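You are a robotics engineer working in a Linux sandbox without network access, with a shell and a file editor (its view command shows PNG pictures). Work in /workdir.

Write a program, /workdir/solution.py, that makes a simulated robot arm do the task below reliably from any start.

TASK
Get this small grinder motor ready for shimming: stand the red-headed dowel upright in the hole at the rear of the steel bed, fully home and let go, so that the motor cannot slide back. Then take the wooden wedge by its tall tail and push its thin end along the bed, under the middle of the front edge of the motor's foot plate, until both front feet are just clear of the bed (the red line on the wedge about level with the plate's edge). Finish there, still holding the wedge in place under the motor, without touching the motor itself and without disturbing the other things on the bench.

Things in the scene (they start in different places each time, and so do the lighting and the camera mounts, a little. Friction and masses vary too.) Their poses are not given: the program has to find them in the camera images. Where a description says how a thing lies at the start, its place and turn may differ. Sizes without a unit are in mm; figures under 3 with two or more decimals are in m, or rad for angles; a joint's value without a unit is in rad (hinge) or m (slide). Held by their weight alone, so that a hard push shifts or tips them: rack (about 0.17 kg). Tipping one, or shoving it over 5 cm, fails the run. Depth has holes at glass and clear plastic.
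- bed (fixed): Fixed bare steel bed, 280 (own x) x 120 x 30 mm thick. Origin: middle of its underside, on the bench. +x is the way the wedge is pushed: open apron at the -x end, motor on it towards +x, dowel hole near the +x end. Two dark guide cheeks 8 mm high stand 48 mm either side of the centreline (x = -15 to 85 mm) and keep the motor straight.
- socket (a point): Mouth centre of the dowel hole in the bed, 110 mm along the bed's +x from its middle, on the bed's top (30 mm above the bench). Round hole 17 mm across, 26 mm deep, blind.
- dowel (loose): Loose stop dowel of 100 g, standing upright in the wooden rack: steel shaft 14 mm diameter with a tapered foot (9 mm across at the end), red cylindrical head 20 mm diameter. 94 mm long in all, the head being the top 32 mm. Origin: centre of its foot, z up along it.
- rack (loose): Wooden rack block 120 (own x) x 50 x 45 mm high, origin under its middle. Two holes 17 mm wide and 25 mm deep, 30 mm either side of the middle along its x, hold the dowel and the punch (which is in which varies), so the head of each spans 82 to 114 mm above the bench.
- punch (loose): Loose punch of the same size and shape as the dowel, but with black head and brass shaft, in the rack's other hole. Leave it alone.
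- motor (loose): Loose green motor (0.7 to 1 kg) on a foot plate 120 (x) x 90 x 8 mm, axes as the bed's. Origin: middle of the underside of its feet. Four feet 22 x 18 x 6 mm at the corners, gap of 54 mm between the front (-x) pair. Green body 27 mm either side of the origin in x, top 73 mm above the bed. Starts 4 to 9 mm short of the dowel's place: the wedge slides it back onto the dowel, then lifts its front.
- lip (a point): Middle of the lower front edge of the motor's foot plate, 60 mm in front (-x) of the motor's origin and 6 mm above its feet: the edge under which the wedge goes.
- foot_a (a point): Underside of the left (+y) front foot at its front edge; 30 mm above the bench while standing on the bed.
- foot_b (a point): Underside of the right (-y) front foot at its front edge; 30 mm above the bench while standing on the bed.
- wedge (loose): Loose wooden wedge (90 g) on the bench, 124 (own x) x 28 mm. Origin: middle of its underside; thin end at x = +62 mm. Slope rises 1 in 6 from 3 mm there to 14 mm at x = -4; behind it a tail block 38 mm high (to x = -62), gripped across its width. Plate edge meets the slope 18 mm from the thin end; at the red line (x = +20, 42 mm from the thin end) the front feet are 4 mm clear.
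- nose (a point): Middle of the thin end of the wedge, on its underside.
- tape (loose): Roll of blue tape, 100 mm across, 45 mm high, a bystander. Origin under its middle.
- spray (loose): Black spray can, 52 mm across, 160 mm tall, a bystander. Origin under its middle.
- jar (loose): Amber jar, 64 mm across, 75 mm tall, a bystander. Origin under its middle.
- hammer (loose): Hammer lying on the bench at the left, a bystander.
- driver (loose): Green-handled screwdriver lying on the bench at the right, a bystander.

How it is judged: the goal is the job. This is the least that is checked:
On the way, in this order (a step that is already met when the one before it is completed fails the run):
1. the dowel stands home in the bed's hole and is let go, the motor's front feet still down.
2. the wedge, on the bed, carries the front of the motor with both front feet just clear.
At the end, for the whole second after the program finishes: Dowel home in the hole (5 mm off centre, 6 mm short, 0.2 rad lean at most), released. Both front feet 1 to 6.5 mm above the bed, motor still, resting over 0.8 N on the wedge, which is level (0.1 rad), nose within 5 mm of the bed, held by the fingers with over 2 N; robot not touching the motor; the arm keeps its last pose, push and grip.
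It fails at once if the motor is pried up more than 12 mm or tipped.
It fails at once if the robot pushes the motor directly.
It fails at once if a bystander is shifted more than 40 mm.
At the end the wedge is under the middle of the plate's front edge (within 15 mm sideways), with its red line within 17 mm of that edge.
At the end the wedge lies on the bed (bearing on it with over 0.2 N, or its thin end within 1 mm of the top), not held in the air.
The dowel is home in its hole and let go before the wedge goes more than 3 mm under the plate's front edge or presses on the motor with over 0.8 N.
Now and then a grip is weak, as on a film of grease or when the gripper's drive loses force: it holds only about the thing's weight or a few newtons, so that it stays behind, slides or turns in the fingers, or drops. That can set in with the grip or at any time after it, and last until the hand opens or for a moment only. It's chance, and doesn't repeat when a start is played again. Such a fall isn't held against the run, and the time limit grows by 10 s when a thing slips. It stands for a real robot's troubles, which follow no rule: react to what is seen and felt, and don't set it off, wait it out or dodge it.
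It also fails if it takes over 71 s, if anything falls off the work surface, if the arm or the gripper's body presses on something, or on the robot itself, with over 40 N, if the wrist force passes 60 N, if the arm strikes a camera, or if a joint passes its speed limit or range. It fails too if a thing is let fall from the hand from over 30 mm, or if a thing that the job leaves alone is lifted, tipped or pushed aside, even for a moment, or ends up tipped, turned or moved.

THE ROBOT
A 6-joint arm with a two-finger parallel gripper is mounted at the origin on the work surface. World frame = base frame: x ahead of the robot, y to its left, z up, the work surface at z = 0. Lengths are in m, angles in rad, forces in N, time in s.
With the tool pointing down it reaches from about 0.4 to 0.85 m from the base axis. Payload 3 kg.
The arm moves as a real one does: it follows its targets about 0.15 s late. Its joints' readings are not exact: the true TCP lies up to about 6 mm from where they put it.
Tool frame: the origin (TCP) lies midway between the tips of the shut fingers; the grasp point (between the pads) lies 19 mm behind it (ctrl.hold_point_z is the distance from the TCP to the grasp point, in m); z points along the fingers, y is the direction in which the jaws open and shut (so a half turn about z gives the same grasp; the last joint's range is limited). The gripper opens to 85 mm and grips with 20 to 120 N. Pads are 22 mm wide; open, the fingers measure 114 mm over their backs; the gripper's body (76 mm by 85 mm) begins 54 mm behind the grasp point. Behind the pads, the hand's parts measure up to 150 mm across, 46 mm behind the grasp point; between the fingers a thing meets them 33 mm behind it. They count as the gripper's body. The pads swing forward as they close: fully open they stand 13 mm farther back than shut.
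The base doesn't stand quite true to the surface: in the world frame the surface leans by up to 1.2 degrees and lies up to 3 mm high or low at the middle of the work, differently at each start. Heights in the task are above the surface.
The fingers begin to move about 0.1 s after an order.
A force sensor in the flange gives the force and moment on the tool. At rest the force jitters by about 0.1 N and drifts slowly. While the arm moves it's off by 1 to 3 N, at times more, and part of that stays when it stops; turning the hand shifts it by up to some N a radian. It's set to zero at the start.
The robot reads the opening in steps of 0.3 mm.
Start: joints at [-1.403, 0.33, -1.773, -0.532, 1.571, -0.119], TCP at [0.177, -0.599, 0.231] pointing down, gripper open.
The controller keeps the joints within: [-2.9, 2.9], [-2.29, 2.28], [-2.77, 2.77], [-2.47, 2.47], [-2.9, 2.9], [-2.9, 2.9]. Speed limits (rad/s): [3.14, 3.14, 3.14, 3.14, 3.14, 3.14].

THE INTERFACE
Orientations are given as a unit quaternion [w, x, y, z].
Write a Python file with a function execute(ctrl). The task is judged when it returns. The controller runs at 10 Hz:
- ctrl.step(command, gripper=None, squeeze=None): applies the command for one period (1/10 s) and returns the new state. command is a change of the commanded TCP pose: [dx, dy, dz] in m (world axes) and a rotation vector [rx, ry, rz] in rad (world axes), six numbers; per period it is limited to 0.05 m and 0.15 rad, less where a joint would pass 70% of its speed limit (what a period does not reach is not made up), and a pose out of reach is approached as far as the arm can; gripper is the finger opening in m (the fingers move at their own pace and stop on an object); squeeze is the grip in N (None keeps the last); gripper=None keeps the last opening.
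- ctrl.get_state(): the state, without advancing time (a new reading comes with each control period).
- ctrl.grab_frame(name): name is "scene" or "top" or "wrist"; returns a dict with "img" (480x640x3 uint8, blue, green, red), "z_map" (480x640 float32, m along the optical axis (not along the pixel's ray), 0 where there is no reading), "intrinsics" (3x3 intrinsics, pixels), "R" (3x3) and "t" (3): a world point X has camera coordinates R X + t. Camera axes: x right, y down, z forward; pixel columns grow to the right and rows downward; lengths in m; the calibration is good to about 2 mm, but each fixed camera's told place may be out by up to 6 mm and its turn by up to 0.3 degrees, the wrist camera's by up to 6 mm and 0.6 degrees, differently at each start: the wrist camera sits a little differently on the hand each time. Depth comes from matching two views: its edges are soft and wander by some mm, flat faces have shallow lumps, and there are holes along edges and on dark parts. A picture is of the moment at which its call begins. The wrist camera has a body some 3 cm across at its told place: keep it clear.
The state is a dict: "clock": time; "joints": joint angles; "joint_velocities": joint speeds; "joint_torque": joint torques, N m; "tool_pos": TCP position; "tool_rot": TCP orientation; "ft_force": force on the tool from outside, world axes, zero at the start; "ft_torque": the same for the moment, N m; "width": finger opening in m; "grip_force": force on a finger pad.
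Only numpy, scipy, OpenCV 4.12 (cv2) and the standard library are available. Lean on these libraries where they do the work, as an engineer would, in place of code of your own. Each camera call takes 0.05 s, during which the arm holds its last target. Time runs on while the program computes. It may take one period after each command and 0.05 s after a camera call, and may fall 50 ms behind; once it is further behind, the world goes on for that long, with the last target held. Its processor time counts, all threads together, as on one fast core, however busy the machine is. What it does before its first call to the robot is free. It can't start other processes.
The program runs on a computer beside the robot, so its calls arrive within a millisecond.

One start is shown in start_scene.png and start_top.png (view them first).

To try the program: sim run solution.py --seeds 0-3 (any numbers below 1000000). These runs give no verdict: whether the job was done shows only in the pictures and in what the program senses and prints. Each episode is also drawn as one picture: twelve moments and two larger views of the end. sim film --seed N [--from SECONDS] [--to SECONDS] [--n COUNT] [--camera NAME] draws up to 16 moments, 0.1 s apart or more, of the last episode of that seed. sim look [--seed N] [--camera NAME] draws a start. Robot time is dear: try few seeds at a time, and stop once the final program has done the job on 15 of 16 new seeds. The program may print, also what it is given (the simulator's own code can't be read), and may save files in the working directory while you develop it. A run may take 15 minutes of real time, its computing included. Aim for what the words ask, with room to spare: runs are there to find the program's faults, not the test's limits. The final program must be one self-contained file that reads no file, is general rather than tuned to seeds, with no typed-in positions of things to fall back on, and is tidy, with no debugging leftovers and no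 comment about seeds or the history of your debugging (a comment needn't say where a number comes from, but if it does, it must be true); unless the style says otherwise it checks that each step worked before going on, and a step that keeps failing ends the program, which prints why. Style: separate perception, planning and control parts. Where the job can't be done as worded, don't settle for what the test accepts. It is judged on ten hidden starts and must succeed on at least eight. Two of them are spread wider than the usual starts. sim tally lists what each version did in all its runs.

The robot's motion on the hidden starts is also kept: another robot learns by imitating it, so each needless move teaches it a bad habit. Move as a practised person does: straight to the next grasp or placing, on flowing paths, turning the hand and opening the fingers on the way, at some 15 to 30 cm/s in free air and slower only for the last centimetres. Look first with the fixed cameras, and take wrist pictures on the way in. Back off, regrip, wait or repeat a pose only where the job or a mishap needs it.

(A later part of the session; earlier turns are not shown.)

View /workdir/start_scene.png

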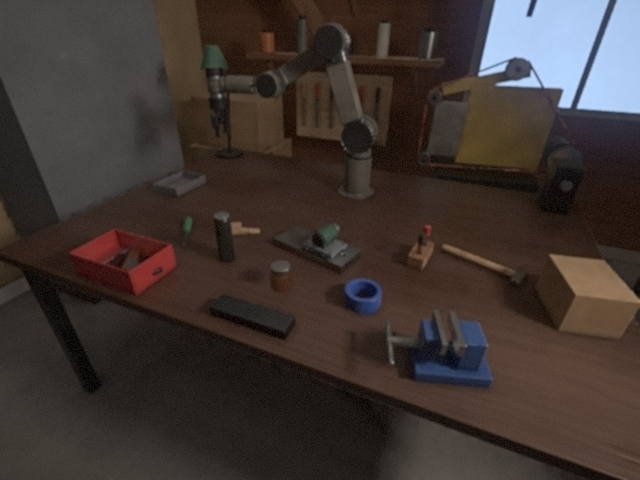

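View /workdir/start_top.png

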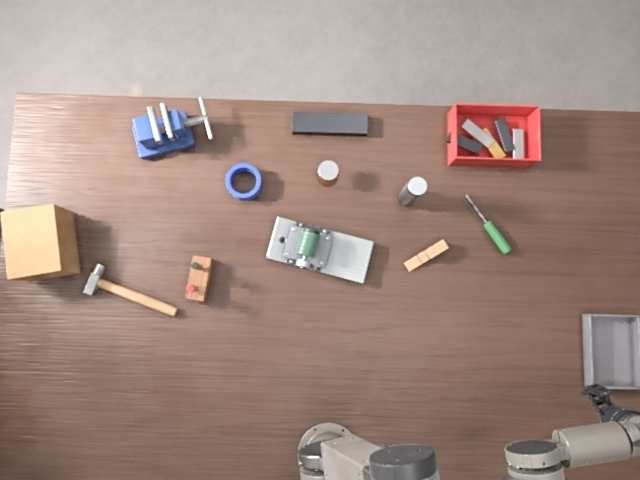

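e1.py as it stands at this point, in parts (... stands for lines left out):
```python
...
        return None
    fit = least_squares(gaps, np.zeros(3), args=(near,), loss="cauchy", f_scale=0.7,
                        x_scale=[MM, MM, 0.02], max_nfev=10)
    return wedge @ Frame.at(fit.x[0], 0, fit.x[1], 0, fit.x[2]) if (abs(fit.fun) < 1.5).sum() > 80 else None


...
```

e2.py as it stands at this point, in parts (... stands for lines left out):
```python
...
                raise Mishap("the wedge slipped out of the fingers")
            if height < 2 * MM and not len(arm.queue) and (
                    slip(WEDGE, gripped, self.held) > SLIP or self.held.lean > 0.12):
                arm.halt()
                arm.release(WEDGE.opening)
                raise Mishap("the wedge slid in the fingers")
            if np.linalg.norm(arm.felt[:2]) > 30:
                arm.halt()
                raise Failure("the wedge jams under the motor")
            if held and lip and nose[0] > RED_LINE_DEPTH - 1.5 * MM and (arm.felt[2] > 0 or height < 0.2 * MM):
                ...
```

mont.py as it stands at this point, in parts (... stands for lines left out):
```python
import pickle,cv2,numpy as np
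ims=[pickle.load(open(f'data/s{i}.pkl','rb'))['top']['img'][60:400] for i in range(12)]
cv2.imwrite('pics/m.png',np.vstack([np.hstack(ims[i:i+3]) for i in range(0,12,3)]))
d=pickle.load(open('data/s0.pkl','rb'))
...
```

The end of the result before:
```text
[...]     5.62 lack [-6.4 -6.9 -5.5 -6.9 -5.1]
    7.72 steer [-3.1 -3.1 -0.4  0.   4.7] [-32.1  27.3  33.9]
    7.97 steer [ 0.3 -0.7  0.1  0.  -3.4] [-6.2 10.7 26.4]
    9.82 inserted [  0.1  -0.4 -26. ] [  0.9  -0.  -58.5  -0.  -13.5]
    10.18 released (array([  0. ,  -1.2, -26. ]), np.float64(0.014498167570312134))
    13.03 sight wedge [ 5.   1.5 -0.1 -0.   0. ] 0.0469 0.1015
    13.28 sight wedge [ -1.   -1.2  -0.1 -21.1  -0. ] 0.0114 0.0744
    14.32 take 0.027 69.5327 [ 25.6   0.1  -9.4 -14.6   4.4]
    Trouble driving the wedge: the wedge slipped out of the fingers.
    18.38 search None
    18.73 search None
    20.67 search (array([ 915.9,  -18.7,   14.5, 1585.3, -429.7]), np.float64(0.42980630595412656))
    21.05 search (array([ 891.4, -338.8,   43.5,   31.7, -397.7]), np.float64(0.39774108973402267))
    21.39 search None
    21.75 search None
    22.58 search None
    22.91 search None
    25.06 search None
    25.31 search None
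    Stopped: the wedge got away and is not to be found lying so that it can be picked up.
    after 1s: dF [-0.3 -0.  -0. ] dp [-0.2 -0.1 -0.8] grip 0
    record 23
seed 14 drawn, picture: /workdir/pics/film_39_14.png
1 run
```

```bash
cd /workdir; python3 fl.py 20 4.9 7.3 | cut -c1-130; python3 sh.py 21 13 21.3; cp pics/m.png pics/a.png; python3 sh.py 22 10.2 14.7; cp pics/m.png pics/b.png;  python3 sh.py 22 20 32; cp pics/m.png pics/c.png
```

View /workdir/pics/a.png

View /workdir/pics/b.png

View /workdir/pics/film_38_13.png

View /workdir/pics/film_39_14.png

```text
5.03 [-0.    0.    0.49] z 74.61 err [-0.26  1.2   0.93] [1.  2.4 8.3] w19.2 g35.1
5.12 [-0.01  0.02  2.18] z 74.56 err [-0.29  1.16 -1.31] [1.8 2.5 0.9] w22.0 g0.0
5.22 [-0.02  0.04  5.07] z 74.65 err [-0.61  0.95 -6.28] [ 2.2  2.3 -0.2] w22.0 g0.0
5.33 [-0.03  0.06  8.45] z 77.55 err [ -1.83   0.16 -11.83] [ 1.   1.8 -0.6] w22.0 g0.0
5.42 [-0.04  0.08 10.84] z 83.91 err [ -2.82  -1.27 -16.31] [2.1 1.6 0.5] w22.0 g0.0
5.58 [ -2.17  -0.7  -16.82] z 92.84 err [-1.22 -0.92  9.43] [2.6 2.1 1.3] w22.0 g0.0
5.67 [ 1.31  1.16 -0.5 ] z 92.31 err [ 0.34 -0.64  9.41] [-2.6  2.7 35.7] w18.6 g36.2
5.78 [ 0.34 -0.64  9.41] z 91.56 err [ 1.79  0.95 -0.75] [-1.6  1.7 48.1] w18.6 g37.9
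5.88 [1.72 0.94 0.24] z 89.50 err [-2.36 -1.18 -3.05] [2.7 1.4 0.9] w32.0 g0.0
5.97 [-2.27 -1.2  -4.05] z 89.67 err [-0.72 -0.27  1.17] [2.3 2.2 0.8] w45.6 g0.0
6.08 [0. 0. 0.] z 89.69 err [-0.69 -0.25  1.19] [1.9 1.8 0.6] w45.9 g0.0
6.17 [0. 0. 0.] z 90.64 err [0.15 0.15 2.15] [1.6 2.2 0.4] w45.9 g0.0
6.33 [-0.08 -0.15 -1.09] z 91.05 err [1.19 0.42 3.65] [1.9 1.4 0.1] w45.9 g0.0
6.42 [-0.3  -0.55 -3.95] z 89.87 err [1.99 0.81 6.42] [1.8 2.1 0.1] w45.9 g0.0
6.53 [-0.44 -0.79 -5.71] z 86.96 err [2.64 1.35 9.21] [1.  2.4 0.4] w45.9 g0.0
6.62 [-0.3  -0.55 -3.95] z 81.67 err [1.79 0.97 7.87] [ 1.1  3.3 -0.1] w45.9 g0.0
6.72 [-0.08 -0.15 -1.09] z 77.08 err [0.98 0.33 4.38] [ 2.5  2.3 -0.4] w45.9 g0.0
6.83 [0. 0. 0.] z 74.60 err [ 0.53 -0.1   1.89] [ 2.3  2.6 -0.1] w45.9 g0.0
6.92 [0. 0. 0.] z 73.69 err [ 0.29 -0.25  0.98] [2.3 2.  0.5] w32.8 g0.0
7.03 [0. 0. 0.] z 73.53 err [ 0.29 -0.26  0.82] [2.6 2.2 3.3] w19.2 g34.9
7.12 [0. 0. 0.] z 73.60 err [ 0.34 -0.26  0.89] [1.6 2.2 1.5] w19.2 g34.8
7.28 [-0.    0.    0.65] z 73.61 err [ 0.36 -0.26  0.25] [1.8 2.1 1.5] w19.2 g34.8
```

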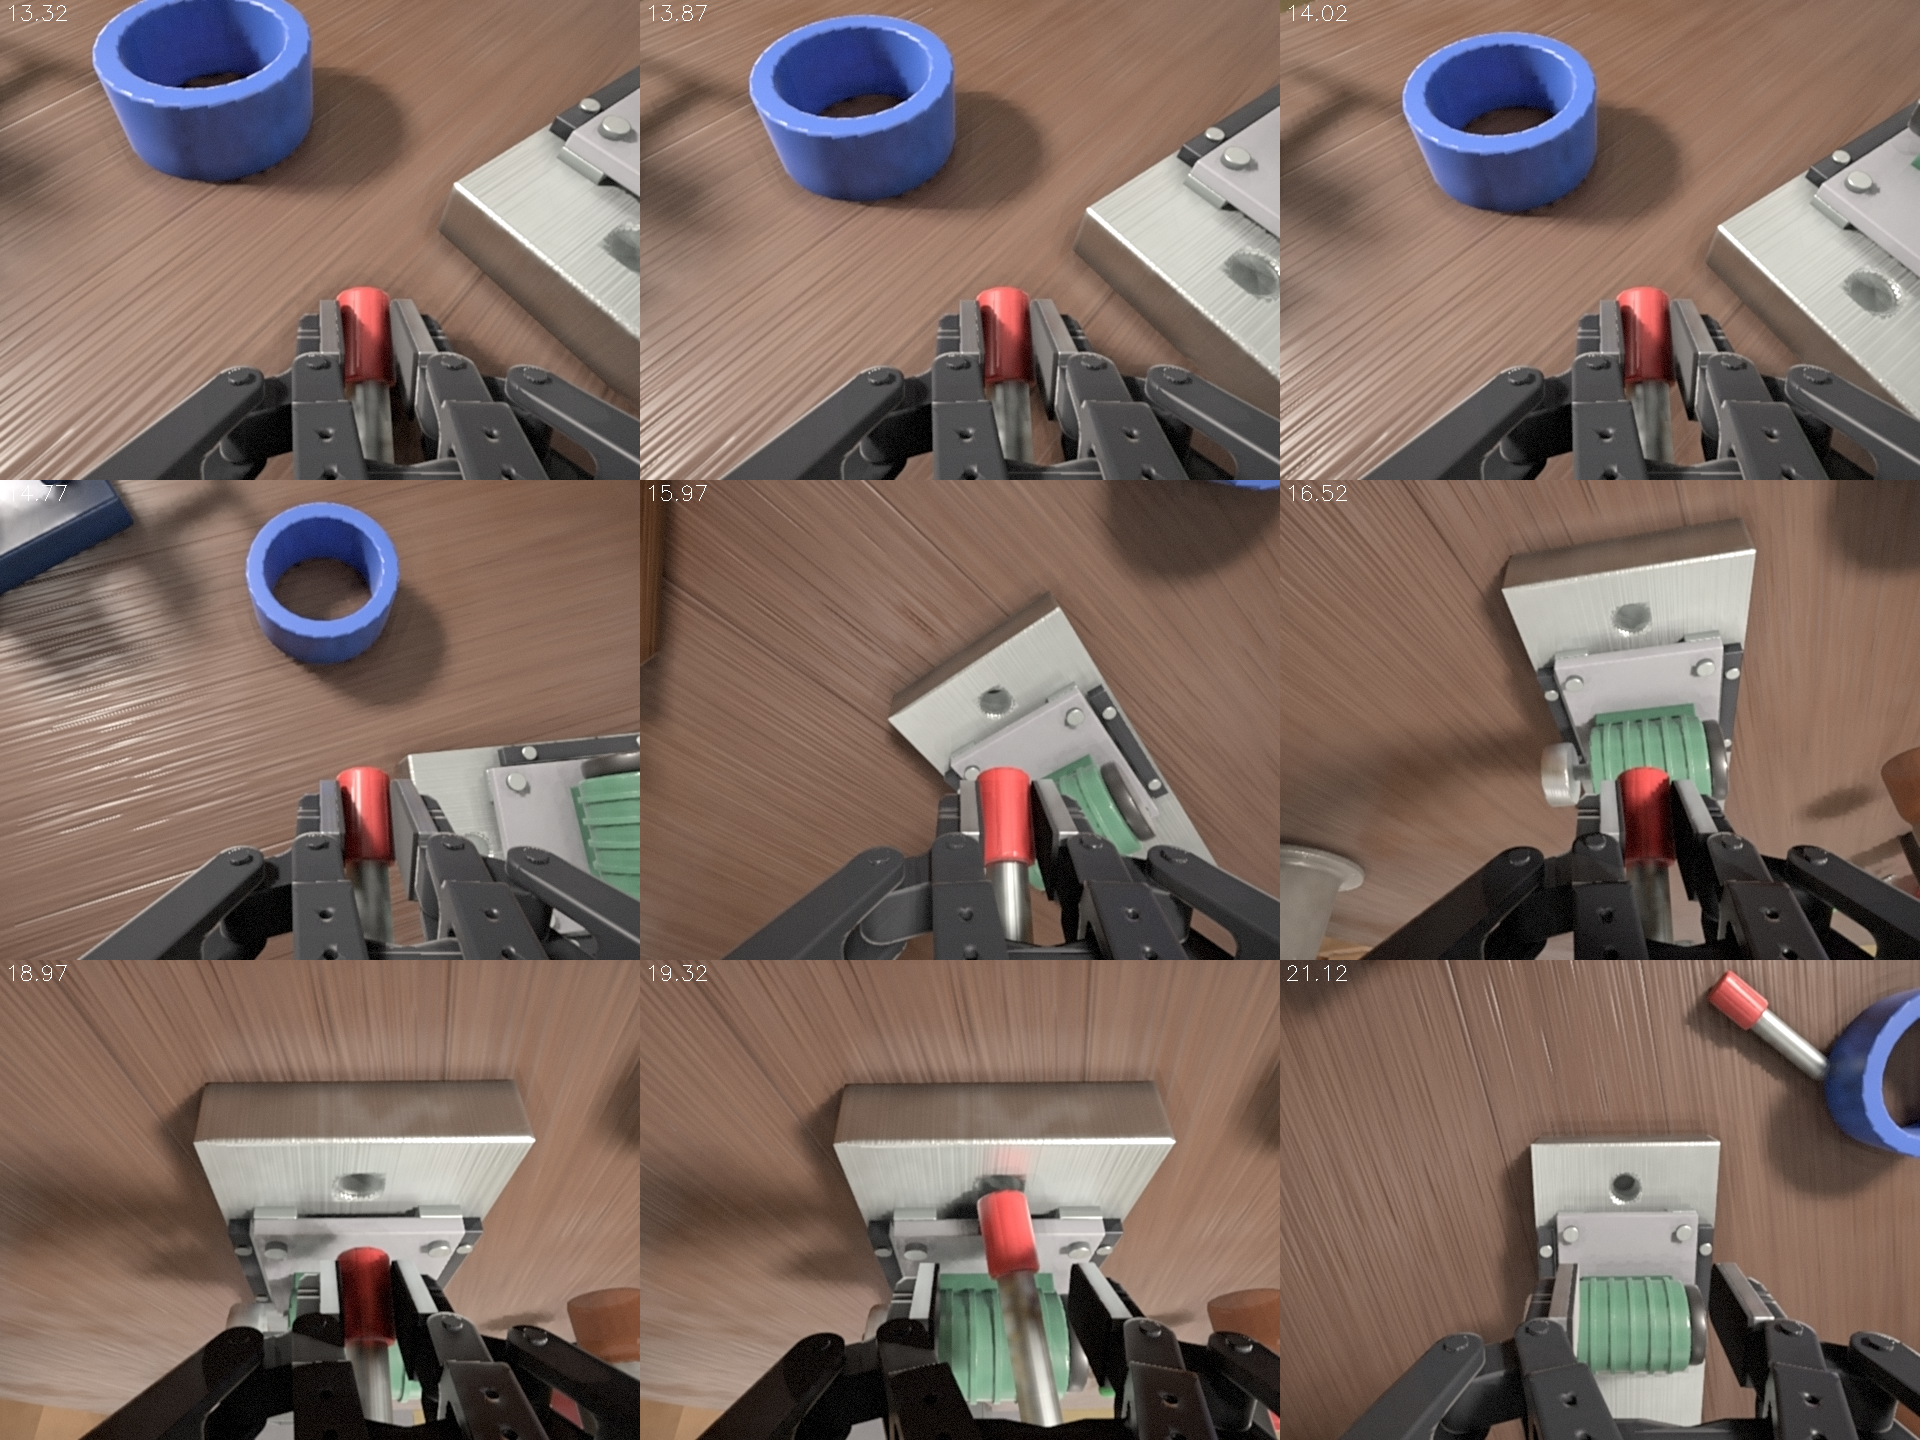

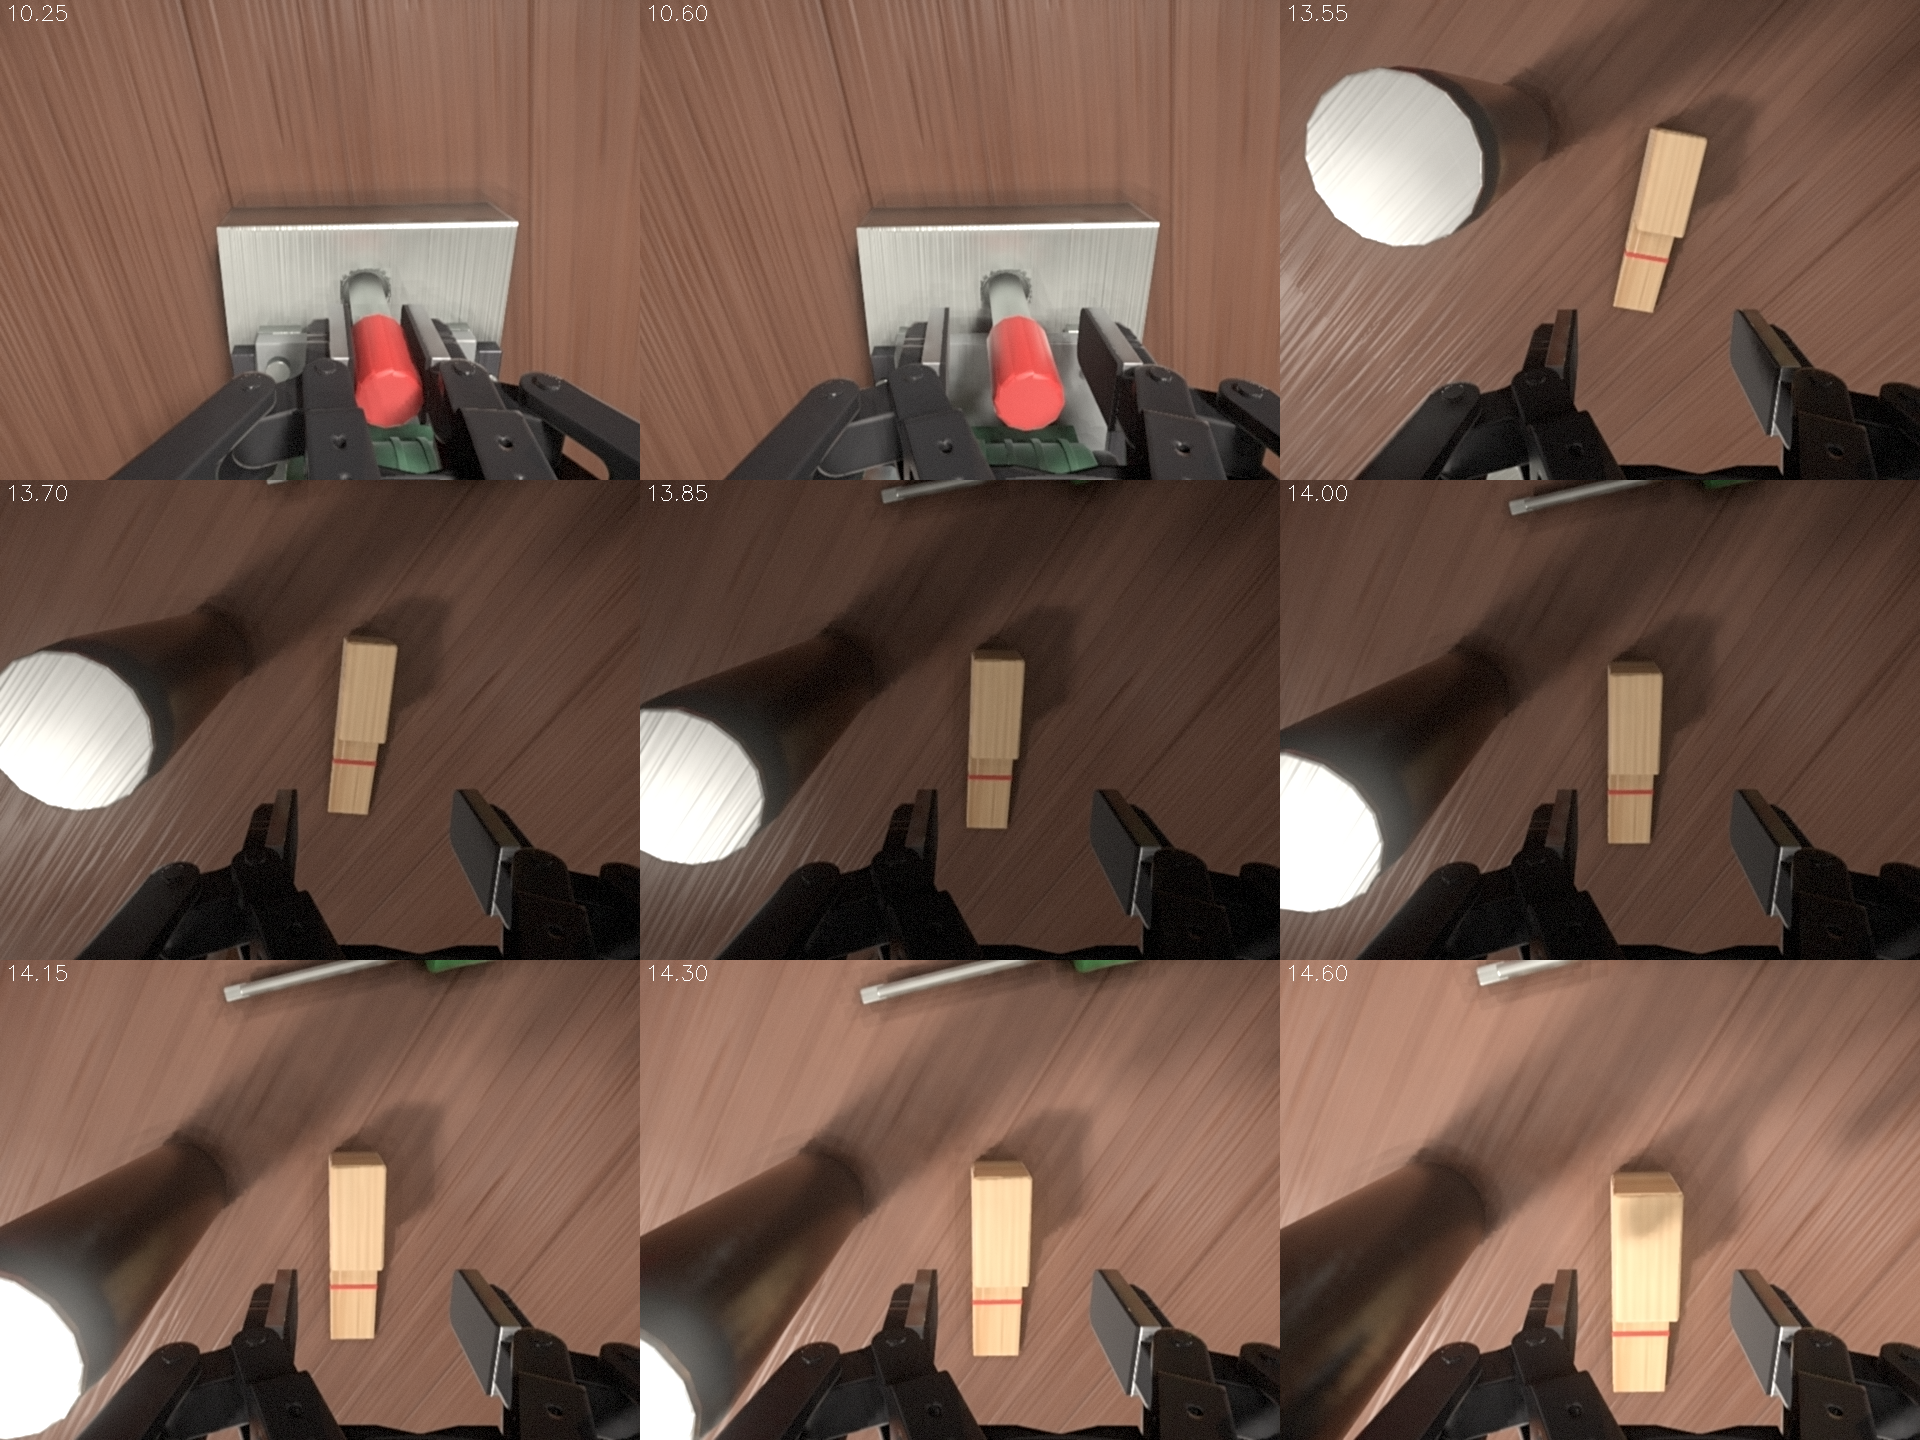

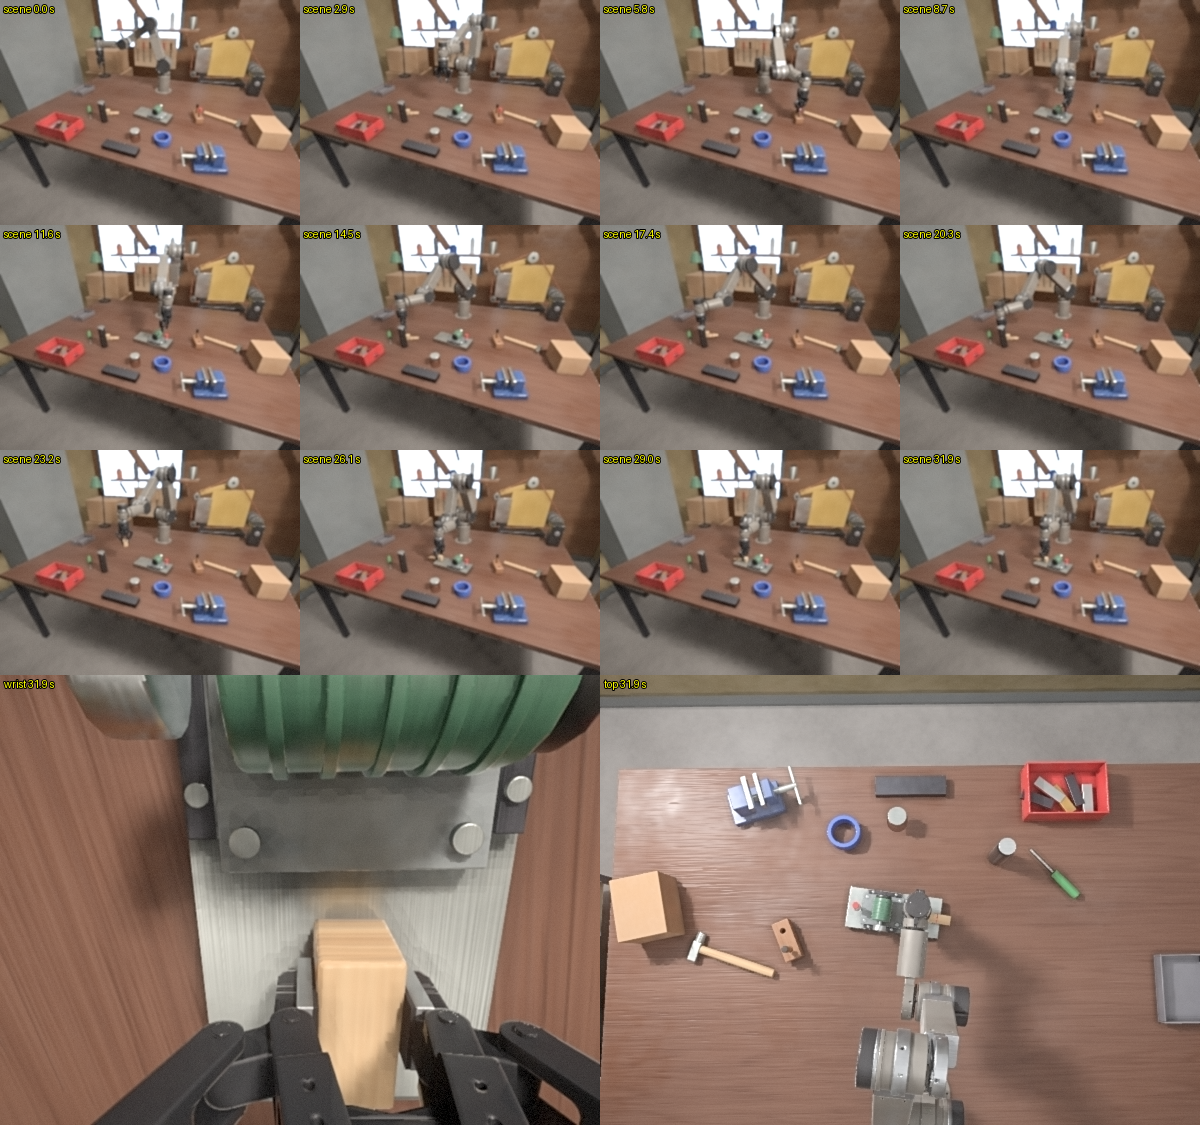

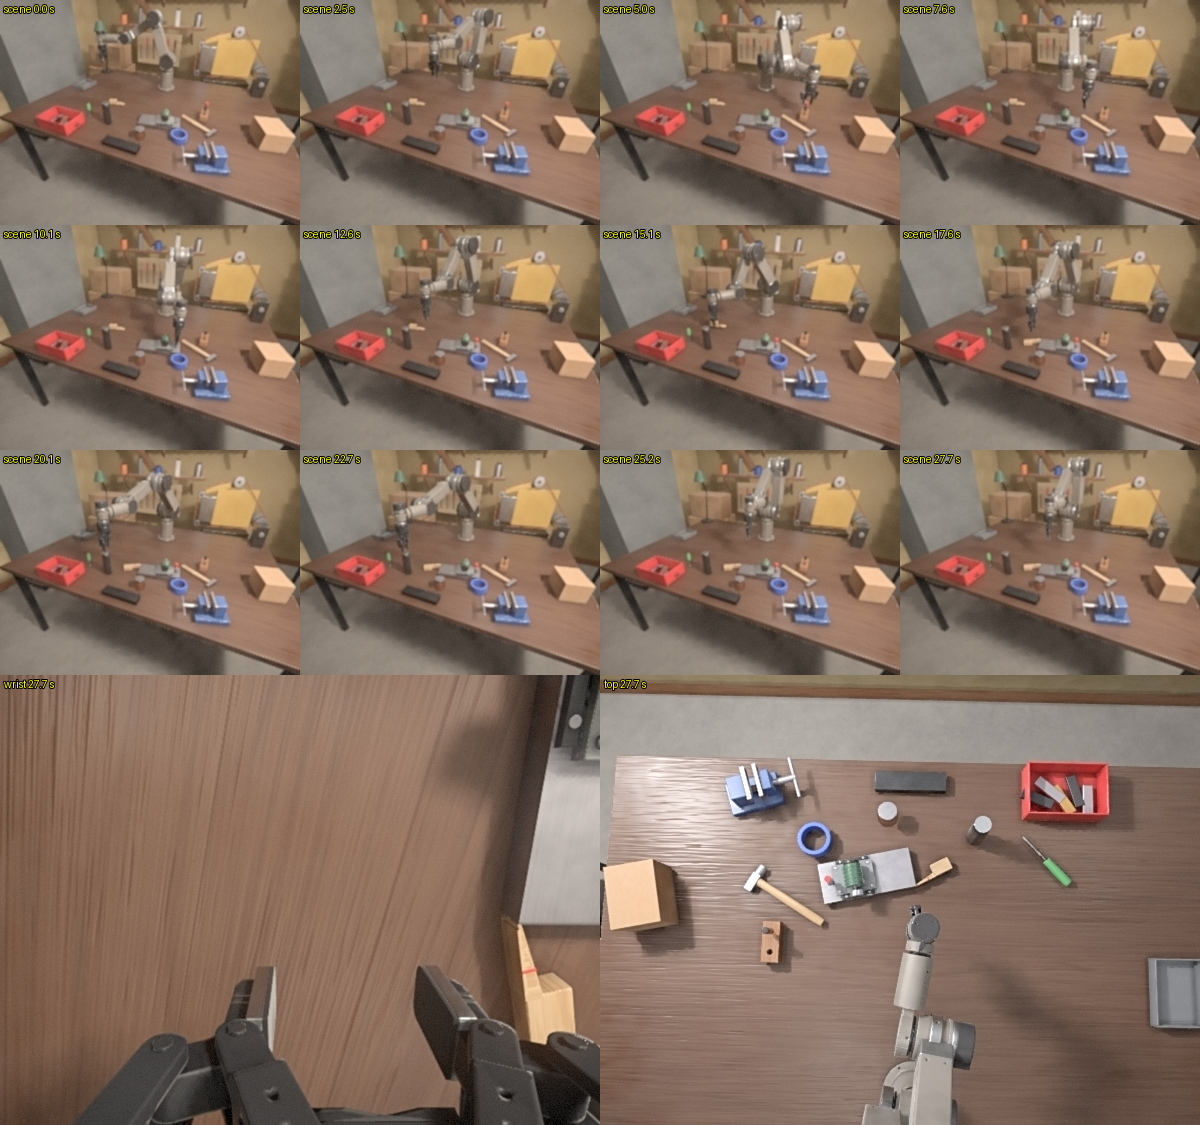

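```bash
cd /workdir; cat > e9.py <<'E'
from ed import *
block('    def wedge(self):','    def red_heads','''    def wedge(self):
        """The wedge. Its slope is hardly above the depth noise, so colour helps to tell its ends."""
        def unlikeness(frame):
            slope, tail = (np.median(sample(self.view.img, self.view.project(frame(part))), 0) for part in (
                WEDGE_RELIEF[in_box(*WEDGE_RELIEF.T[:2], x0 * MM, x1 * MM, 8 * MM)] for x0, x1 in ((5, 55), (-55, -10))))
            return np.linalg.norm(slope - tail) / np.linalg.norm(tail)

        tall = self.height > 24 * MM
        tails = self.blobs(tall, 600, 3500) + self.blobs(tall & is_wood(self.view.img), 600, 3500)
        frame = self.match("wedge", WEDGE_RELIEF, -33 * MM, tails, 11 * MM)
        fits = [self.refine(WEDGE_RELIEF, way.pose[:4]) for way in (frame, frame @ Frame.at(-66 * MM, 0, 0, np.pi))]
        dbg('ways', [(round(m / MM, 1), round(unlikeness(f), 2)) for f, m in fits])
        return min(fits, key=lambda fit: fit[1] + 20 * MM * unlikeness(fit[0]))[0]

''')
block('    def misfit(axis):','def see_dowel(','''    def shaft_gaps(dowel):
        """How far off the shaft's near side is what the camera sees along it."""
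        spine = dowel(np.outer(np.arange(6, 60, 6) * MM, (0, 0, 1)))
        seen = frame.inv(view.seen_towards(frame(spine)))
        in_front = np.linalg.norm(seen - eye, axis=1) < np.linalg.norm(spine - eye, axis=1)
        return np.where(in_front, np.fmin(abs(dowel_gaps(dowel, seen)), 6), 6)

    def misfit(axis):
        dowel = Frame.along(axis, centre) @ to_foot
        return np.minimum(abs(dowel_gaps(dowel, head)), 6).mean() + shaft_gaps(dowel).mean()

    def adjusted(params):
        return start.adjusted(params[:3], [*params[3:], 0]) @ to_foot

    start, params = Frame.along(min(axes, key=misfit), centre), np.zeros(5)
    points = thin(points, 2000)
    for gate in (6, 2.5):
        near = thin(points[abs(dowel_gaps(adjusted(params), points)) < gate], 250)
        if len(near) < 60:
            return None
        params = least_squares(lambda p: dowel_gaps(adjusted(p), near), params, loss="cauchy",
                               f_scale=gate / 4, x_scale=[MM, MM, MM, 0.02, 0.02], max_nfev=8).x
    dowel = adjusted(params)
    fits = np.median(abs(dowel_gaps(dowel, head))) < 1.2 and (shaft_gaps(dowel) < 2).sum() >= 4
    return dowel if fits else None


''')
rep('''    return wedge @ Frame.at(fit.x[0], 0, fit.x[1], 0, fit.x[2]) if (abs(fit.fun) < 1.5).sum() > 80 else None''',
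'''    fitting = near[abs(fit.fun) < 1.5]
    if len(fitting) < 80 or between(fitting[:, 0], 0, 14 * MM).sum() < 8:
        return None
    return wedge @ Frame.at(fit.x[0], 0, fit.x[1], 0, fit.x[2])''')
rep('''        if not 80 < max(size) < 140:''','''        if not 80 < max(size) < 140 or np.linalg.norm(points.mean(0)) > FARTHEST_REACH:''')
rep('0.36 < np.linalg.norm(spot) < 0.85','0.36 < np.linalg.norm(spot) < FARTHEST_REACH')
rep('''BED_TOP = 30 * MM
''','''FARTHEST_REACH = 0.85
BED_TOP = 30 * MM
''')
rep('''                    arm.halt()
                    arm.steer(np.r_[start[:2], arm.goal[2:]])
                    arm.press_down((arm.hand @ self.held)(part.shell)[:, 2].min() - rested)
                    arm.release(part.opening)
''','''                    self.put_back(part, start, rested, see_held)
''')
rep('''    def search(''','''    def put_back(self, part, start, rested, see_held):
        """Let go of a part that slid as it was lifted, lowering it first if it has come up."""
        def clearance(hand):
            return (hand @ self.held)(part.shell)[:, 2].min() - rested

        arm = self.arm
        arm.stop()
        arm.steer(np.r_[start[:2], arm.goal[2:]])
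        if clearance(arm.hand) > 4 * MM:
            arm.finish()
            self.held = see_held(arm.look()) or self.held
            if self.has(part):
                arm.press_down(clearance(Frame.at(*arm.goal)))
        arm.release(part.opening)
        arm.finish()

    def search(''')
block('    def halt(self):','    def tick(','''    def stop(self):
        """Drop the rest of the move."""
        self.queue = self.queue[:0]

    def unload(self):
        """Stop, and give up whatever part of the last target the hand has not reached."""
        self.stop()
        self.target[:3] = self.hand.p

''')
rep('''                arm.halt()
                raise Mishap(f"the {part.name} is not where''','''                arm.stop()
                raise Mishap(f"the {part.name} is not where''')
s_=open('ed.py').read()
import ed
ed.s=ed.s.replace('.halt()','.unload()')
rep('''            raise Mishap("the dowel is not seen to be home")
''','''            raise Mishap("the dowel is not seen to be home")
''')
rep('''        self.persist("driving the wedge"''','''        self.held = None
        self.persist("driving the wedge"''')
rep('28 * MM, 54 * MM, 70','28 * MM, 50 * MM, 70')
rep('if self.width > opening - 12 * MM:','if self.width > opening - 14 * MM:')
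save()
E
python3 e9.py; cat > grab2.py <<'E'
import pickle,os,time
def execute(ctrl):
    d={n:ctrl.grab_frame(n) for n in ("top","wrist")};d['state']=ctrl.get_state()
    pickle.dump(d,open('data/p%d.pkl'%time.time_ns(),'wb'))
E
sim run grab2.py --seeds 100-129 | tail -1
cat > t8.py <<'E'
import work,glob,pickle
from work import *
from sh import shots
out=[]
work.dbg=lambda*a:out.append(a[1])
np.set_printoptions(precision=2,suppress=True,linewidth=150)
class C:
    def __init__(s,d): s.d=d
    def grab_frame(s,n): return s.d[n]
    def get_state(s): return s.d['state']
D=[pickle.load(open(f,'rb')) for f in sorted(glob.glob('data/p*.pkl'))]
for r in (20,21,22,23):
    S=shots(r);D.append(dict(top=S[0][1],wrist=S[1][1],state=S[1][2]))
D+=[pickle.load(open(f'data/s{i}.pkl','rb')) for i in range(12)]
ims=[]
for i,d in enumerate(D):
    out.clear();j=Job(C(d));v=View(d['top'],j.arm.bench.inv@told_camera(d['top']))
    g=within_turn((j.wedge@WEDGE_GRIP).pose,j.lip.pose[3]);T=Terrain(j.obstacles)
    P=[g,j.dowel_grasp()]+[(j.lip@Frame(p=(x,0,0))@WEDGE_GRIP).pose for x in (-.106,-.02)]
    print(i,[(float(a),float(b)) for a,b in out[0]],'wyaw %.2f byaw %.2f mis %.2f'%(j.wedge.pose[3],j.lip.pose[3],wrap(g[3]-j.wedge.pose[3])),'j6',np.array([last_joint(p) for p in P]),'lack',np.array([(T.clear_heights([p],HAND[HAND[:,2]>.03],.012)[0]-p[2])*1e3 for p in P]).round())
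    im=d['top']['img'].copy()
    for p,c in ((j.wedge((.062,0,0)),(255,0,0)),(j.socket.p,(0,255,255)),(j.dowel((0,0,.094)),(0,255,0))): cv2.circle(im,tuple(v.project(p).round().astype(int)),7,c)
    ims.append(im[140:350,150:530])
ims+=[ims[0]*0]*(-len(ims)%5)
cv2.imwrite('pics/m.png',np.vstack([np.hstack(ims[i:i+5]) for i in range(0,len(ims),5)]))
E
python3 t8.py
```

View /workdir/pics/m.png

```text
30 run
0 [(5.0, 0.04), (5.9, 0.46)] wyaw 2.08 byaw 1.44 mis 0.00 j6 [-2.81 -0.04 -1.74 -1.61] lack [-36. -22. -33. -32.]
1 [(5.2, 0.01), (6.5, 0.5)] wyaw 1.95 byaw 1.62 mis 0.00 j6 [-2.78 -0.14 -2.13 -1.98] lack [-36. -24. -33. -32.]
2 [(5.2, 0.05), (6.1, 0.48)] wyaw 2.07 byaw 1.29 mis -0.01 j6 [-2.87 -0.05 -1.57 -1.42] lack [-36. -12. -31. -30.]
3 [(5.4, 0.01), (6.2, 0.52)] wyaw 1.16 byaw 1.78 mis 0.00 j6 [-2.14 -0.5  -2.05 -1.93] lack [-36. -22. -33. -29.]
4 [(4.9, 0.04), (5.5, 0.51)] wyaw 1.95 byaw 1.35 mis 0.00 j6 [-2.77 -0.14 -1.73 -1.57] lack [-36. -19. -34. -32.]
5 [(5.4, 0.03), (6.4, 0.6)] wyaw 1.08 byaw 1.54 mis 0.00 j6 [-1.89  0.19 -1.8  -1.64] lack [-36. -23. -32. -31.]
6 [(4.9, 0.02), (6.5, 0.57)] wyaw 1.81 byaw 1.71 mis 0.00 j6 [-2.48  0.07 -2.08 -1.94] lack [-36. -22. -31. -30.]
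7 [(5.9, 0.03), (6.2, 0.54)] wyaw 1.17 byaw 1.57 mis 0.00 j6 [-1.97 -0.47 -1.77 -1.63] lack [-36. -15. -34. -32.]
8 [(5.9, 0.01), (6.7, 0.67)] wyaw 1.15 byaw 1.48 mis 0.00 j6 [-1.92 -0.35 -1.96 -1.81] lack [-36. -23. -33. -32.]
9 [(4.9, 0.04), (6.3, 0.5)] wyaw 1.88 byaw 1.46 mis 0.00 j6 [-2.8  -0.18 -1.79 -1.66] lack [-36. -18. -34. -31.]
10 [(5.9, 0.04), (6.0, 0.54)] wyaw 1.31 byaw 1.56 mis 0.00 j6 [-1.88  0.13 -1.88 -1.73] lack [-36. -23. -36. -32.]
11 [(5.0, 0.05), (6.8, 0.42)] wyaw 1.77 byaw 1.65 mis 0.00 j6 [-2.38 -0.34 -2.14 -2.01] lack [-36. -21. -33. -30.]
12 [(5.5, 0.01), (6.6, 0.45)] wyaw 1.30 byaw 1.28 mis 0.00 j6 [-2.1  -0.39 -1.56 -1.38] lack [-36. -15. -34. -31.]
13 [(6.0, 0.01), (7.1, 0.41)] wyaw 0.98 byaw 1.64 mis 0.00 j6 [-1.74 -0.16 -2.21 -2.08] lack [-36. -22. -32. -33.]
14 [(5.5, 0.06), (6.2, 0.63)] wyaw 1.18 byaw 1.69 mis 0.00 j6 [-1.84  0.04 -2.12 -1.97] lack [-36. -21. -33. -32.]
15 [(5.3, 0.0), (6.3, 0.5)] wyaw 2.40 byaw 1.75 mis 0.00 j6 [-2.85  0.01 -1.92 -1.8 ] lack [-36. -21. -32. -32.]
16 [(6.2, 0.02), (6.9, 0.44)] wyaw 0.95 byaw 1.83 mis 0.00 j6 [-1.6   0.19 -2.08 -1.96] lack [-29. -23. -35. -30.]
17 [(5.8, 0.01), (6.5, 0.4)] wyaw 0.96 byaw 1.48 mis 0.00 j6 [-1.69 -0.06 -1.9  -1.74] lack [-10. -15. -35. -30.]
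18 [(4.8, 0.02), (5.7, 0.43)] wyaw 1.91 byaw 1.40 mis 0.00 j6 [-2.59 -0.17 -1.84 -1.68] lack [-36. -11. -35. -33.]
19 [(4.6, 0.05), (5.6, 0.55)] wyaw 2.00 byaw 1.36 mis 0.00 j6 [-2.77 -0.22 -1.69 -1.51] lack [-36. -24. -36. -29.]
20 [(5.0, 0.05), (5.8, 0.42)] wyaw 2.27 byaw 1.66 mis 0.00 j6 [-2.81 -0.28 -1.91 -1.77] lack [-36. -20. -33. -32.]
21 [(5.6, 0.04), (6.4, 0.34)] wyaw 1.25 byaw 1.61 mis 0.00 j6 [-2.03 -0.46 -2.1  -1.95] lack [-36. -24. -34. -33.]
22 [(5.6, 0.02), (6.4, 0.56)] wyaw 1.29 byaw 1.38 mis 0.00 j6 [-2.19 -0.18 -1.85 -1.73] lack [-36. -23. -34. -29.]
23 [(5.6, 0.01), (6.7, 0.49)] wyaw 0.81 byaw 1.39 mis 0.00 j6 [-1.76  0.15 -2.   -1.85] lack [-36. -18. -32. -31.]
24 [(5.6, 0.06), (6.1, 0.63)] wyaw 1.21 byaw 1.72 mis 0.00 j6 [-2.14 -0.   -1.97 -1.86] lack [-36. -20. -34. -32.]
25 [(5.8, 0.03), (6.3, 0.54)] wyaw 1.15 byaw 1.37 mis 0.00 j6 [-1.89 -0.23 -1.84 -1.7 ] lack [-36. -23. -33. -30.]
26 [(5.5, 0.01), (6.9, 0.38)] wyaw 1.13 byaw 1.86 mis 0.00 j6 [-1.76  0.12 -2.06 -1.93] lack [-36. -21. -32. -31.]
27 [(5.6, 0.09), (8.0, 0.55)] wyaw 2.16 byaw 1.82 mis 0.00 j6 [-2.85  0.07 -2.11 -1.97] lack [-36. -24. -31. -30.]
28 [(5.9, 0.03), (6.4, 0.42)] wyaw 1.31 byaw 1.53 mis 0.00 j6 [-1.88 -0.13 -1.79 -1.65] lack [-36. -25. -35. -31.]
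29 [(4.7, 0.03), (5.7, 0.43)] wyaw 1.89 byaw 1.80 mis 0.00 j6 [-2.43 -0.37 -2.06 -1.92] lack [-36. -16. -34. -33.]
30 [(5.3, 0.07), (6.2, 0.56)] wyaw 1.23 byaw 1.29 mis 0.00 j6 [-1.94 -0.35 -1.8  -1.61] lack [-36.  -9. -36. -30.]
31 [(5.7, 0.08), (6.3, 0.41)] wyaw 1.16 byaw 1.37 mis 0.00 j6 [-1.79 -0.34 -1.52 -1.35] lack [-36. -23. -33. -31.]
32 [(5.5, 0.53), (5.5, 0.04)] wyaw 2.07 byaw 1.42 mis 0.00 j6 [-2.61 -0.41 -1.71 -1.54] lack [106.  -8. -34. -32.]
33 [(4.8, 0.05), (5.4, 0.41)] wyaw 1.90 byaw 1.78 mis 0.00 j6 [-2.56  0.12 -1.88 -1.76] lack [-36. -22. -37. -32.]
34 [(4.7, 0.04), (5.6, 0.45)] wyaw 1.48 byaw 1.28 mis 0.00 j6 [-2.15  0.12 -1.69 -1.56] lack [-36. -20. -31. -30.]
35 [(5.8, 0.02), (6.2, 0.44)] wyaw 2.10 byaw 1.84 mis -0.15 j6 [-2.87 -0.29 -2.15 -2.04] lack [-36.  -5. -35. -31.]
36 [(5.1, 0.05), (6.3, 0.41)] wyaw 1.76 byaw 1.63 mis 0.00 j6 [-2.47 -0.31 -2.06 -1.93] lack [-36. -24. -35. -32.]
37 [(5.8, 0.04), (6.2, 0.4)] wyaw 1.79 byaw 1.30 mis 0.00 j6 [-2.34 -0.04 -1.54 -1.38] lack [ 40. -22. -33. -29.]
38 [(6.0, 0.01), (7.1, 0.47)] wyaw 0.84 byaw 1.31 mis 0.00 j6 [-1.7   0.05 -1.68 -1.53] lack [-36. -17. -33. -31.]
39 [(5.1, 0.05), (6.0, 0.45)] wyaw 1.59 byaw 1.43 mis 0.00 j6 [-2.28 -0.07 -1.73 -1.6 ] lack [-36.  -7.  63. -32.]
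40 [(5.6, 0.03), (7.0, 0.42)] wyaw 0.76 byaw 1.41 mis 0.00 j6 [-1.52  0.1  -1.69 -1.54] lack [-36. -22. -35. -32.]
41 [(5.7, 0.0), (6.6, 0.47)] wyaw 1.10 byaw 1.74 mis 0.00 j6 [-1.85  0.04 -2.09 -1.95] lack [-36. -22. -34. -31.]
42 [(5.3, 0.07), (6.0, 0.51)] wyaw 1.67 byaw 1.50 mis 0.00 j6 [-2.47 -0.39 -1.9  -1.75] lack [-36. -20. -34. -32.]
43 [(4.8, 0.04), (5.4, 0.43)] wyaw 1.86 byaw 1.74 mis 0.00 j6 [-2.41  0.02 -2.09 -1.97] lack [-36. -22. -33. -31.]
44 [(5.4, 0.07), (6.3, 0.57)] wyaw 1.22 byaw 1.29 mis 0.00 j6 [-1.93 -0.35 -1.8  -1.61] lack [-36. -24. -35. -31.]
45 [(5.0, 0.07), (5.8, 0.55)] wyaw 1.58 byaw 1.36 mis 0.00 j6 [-2.46 -0.01 -1.76 -1.62] lack [-36. -23. -33. -30.]
```

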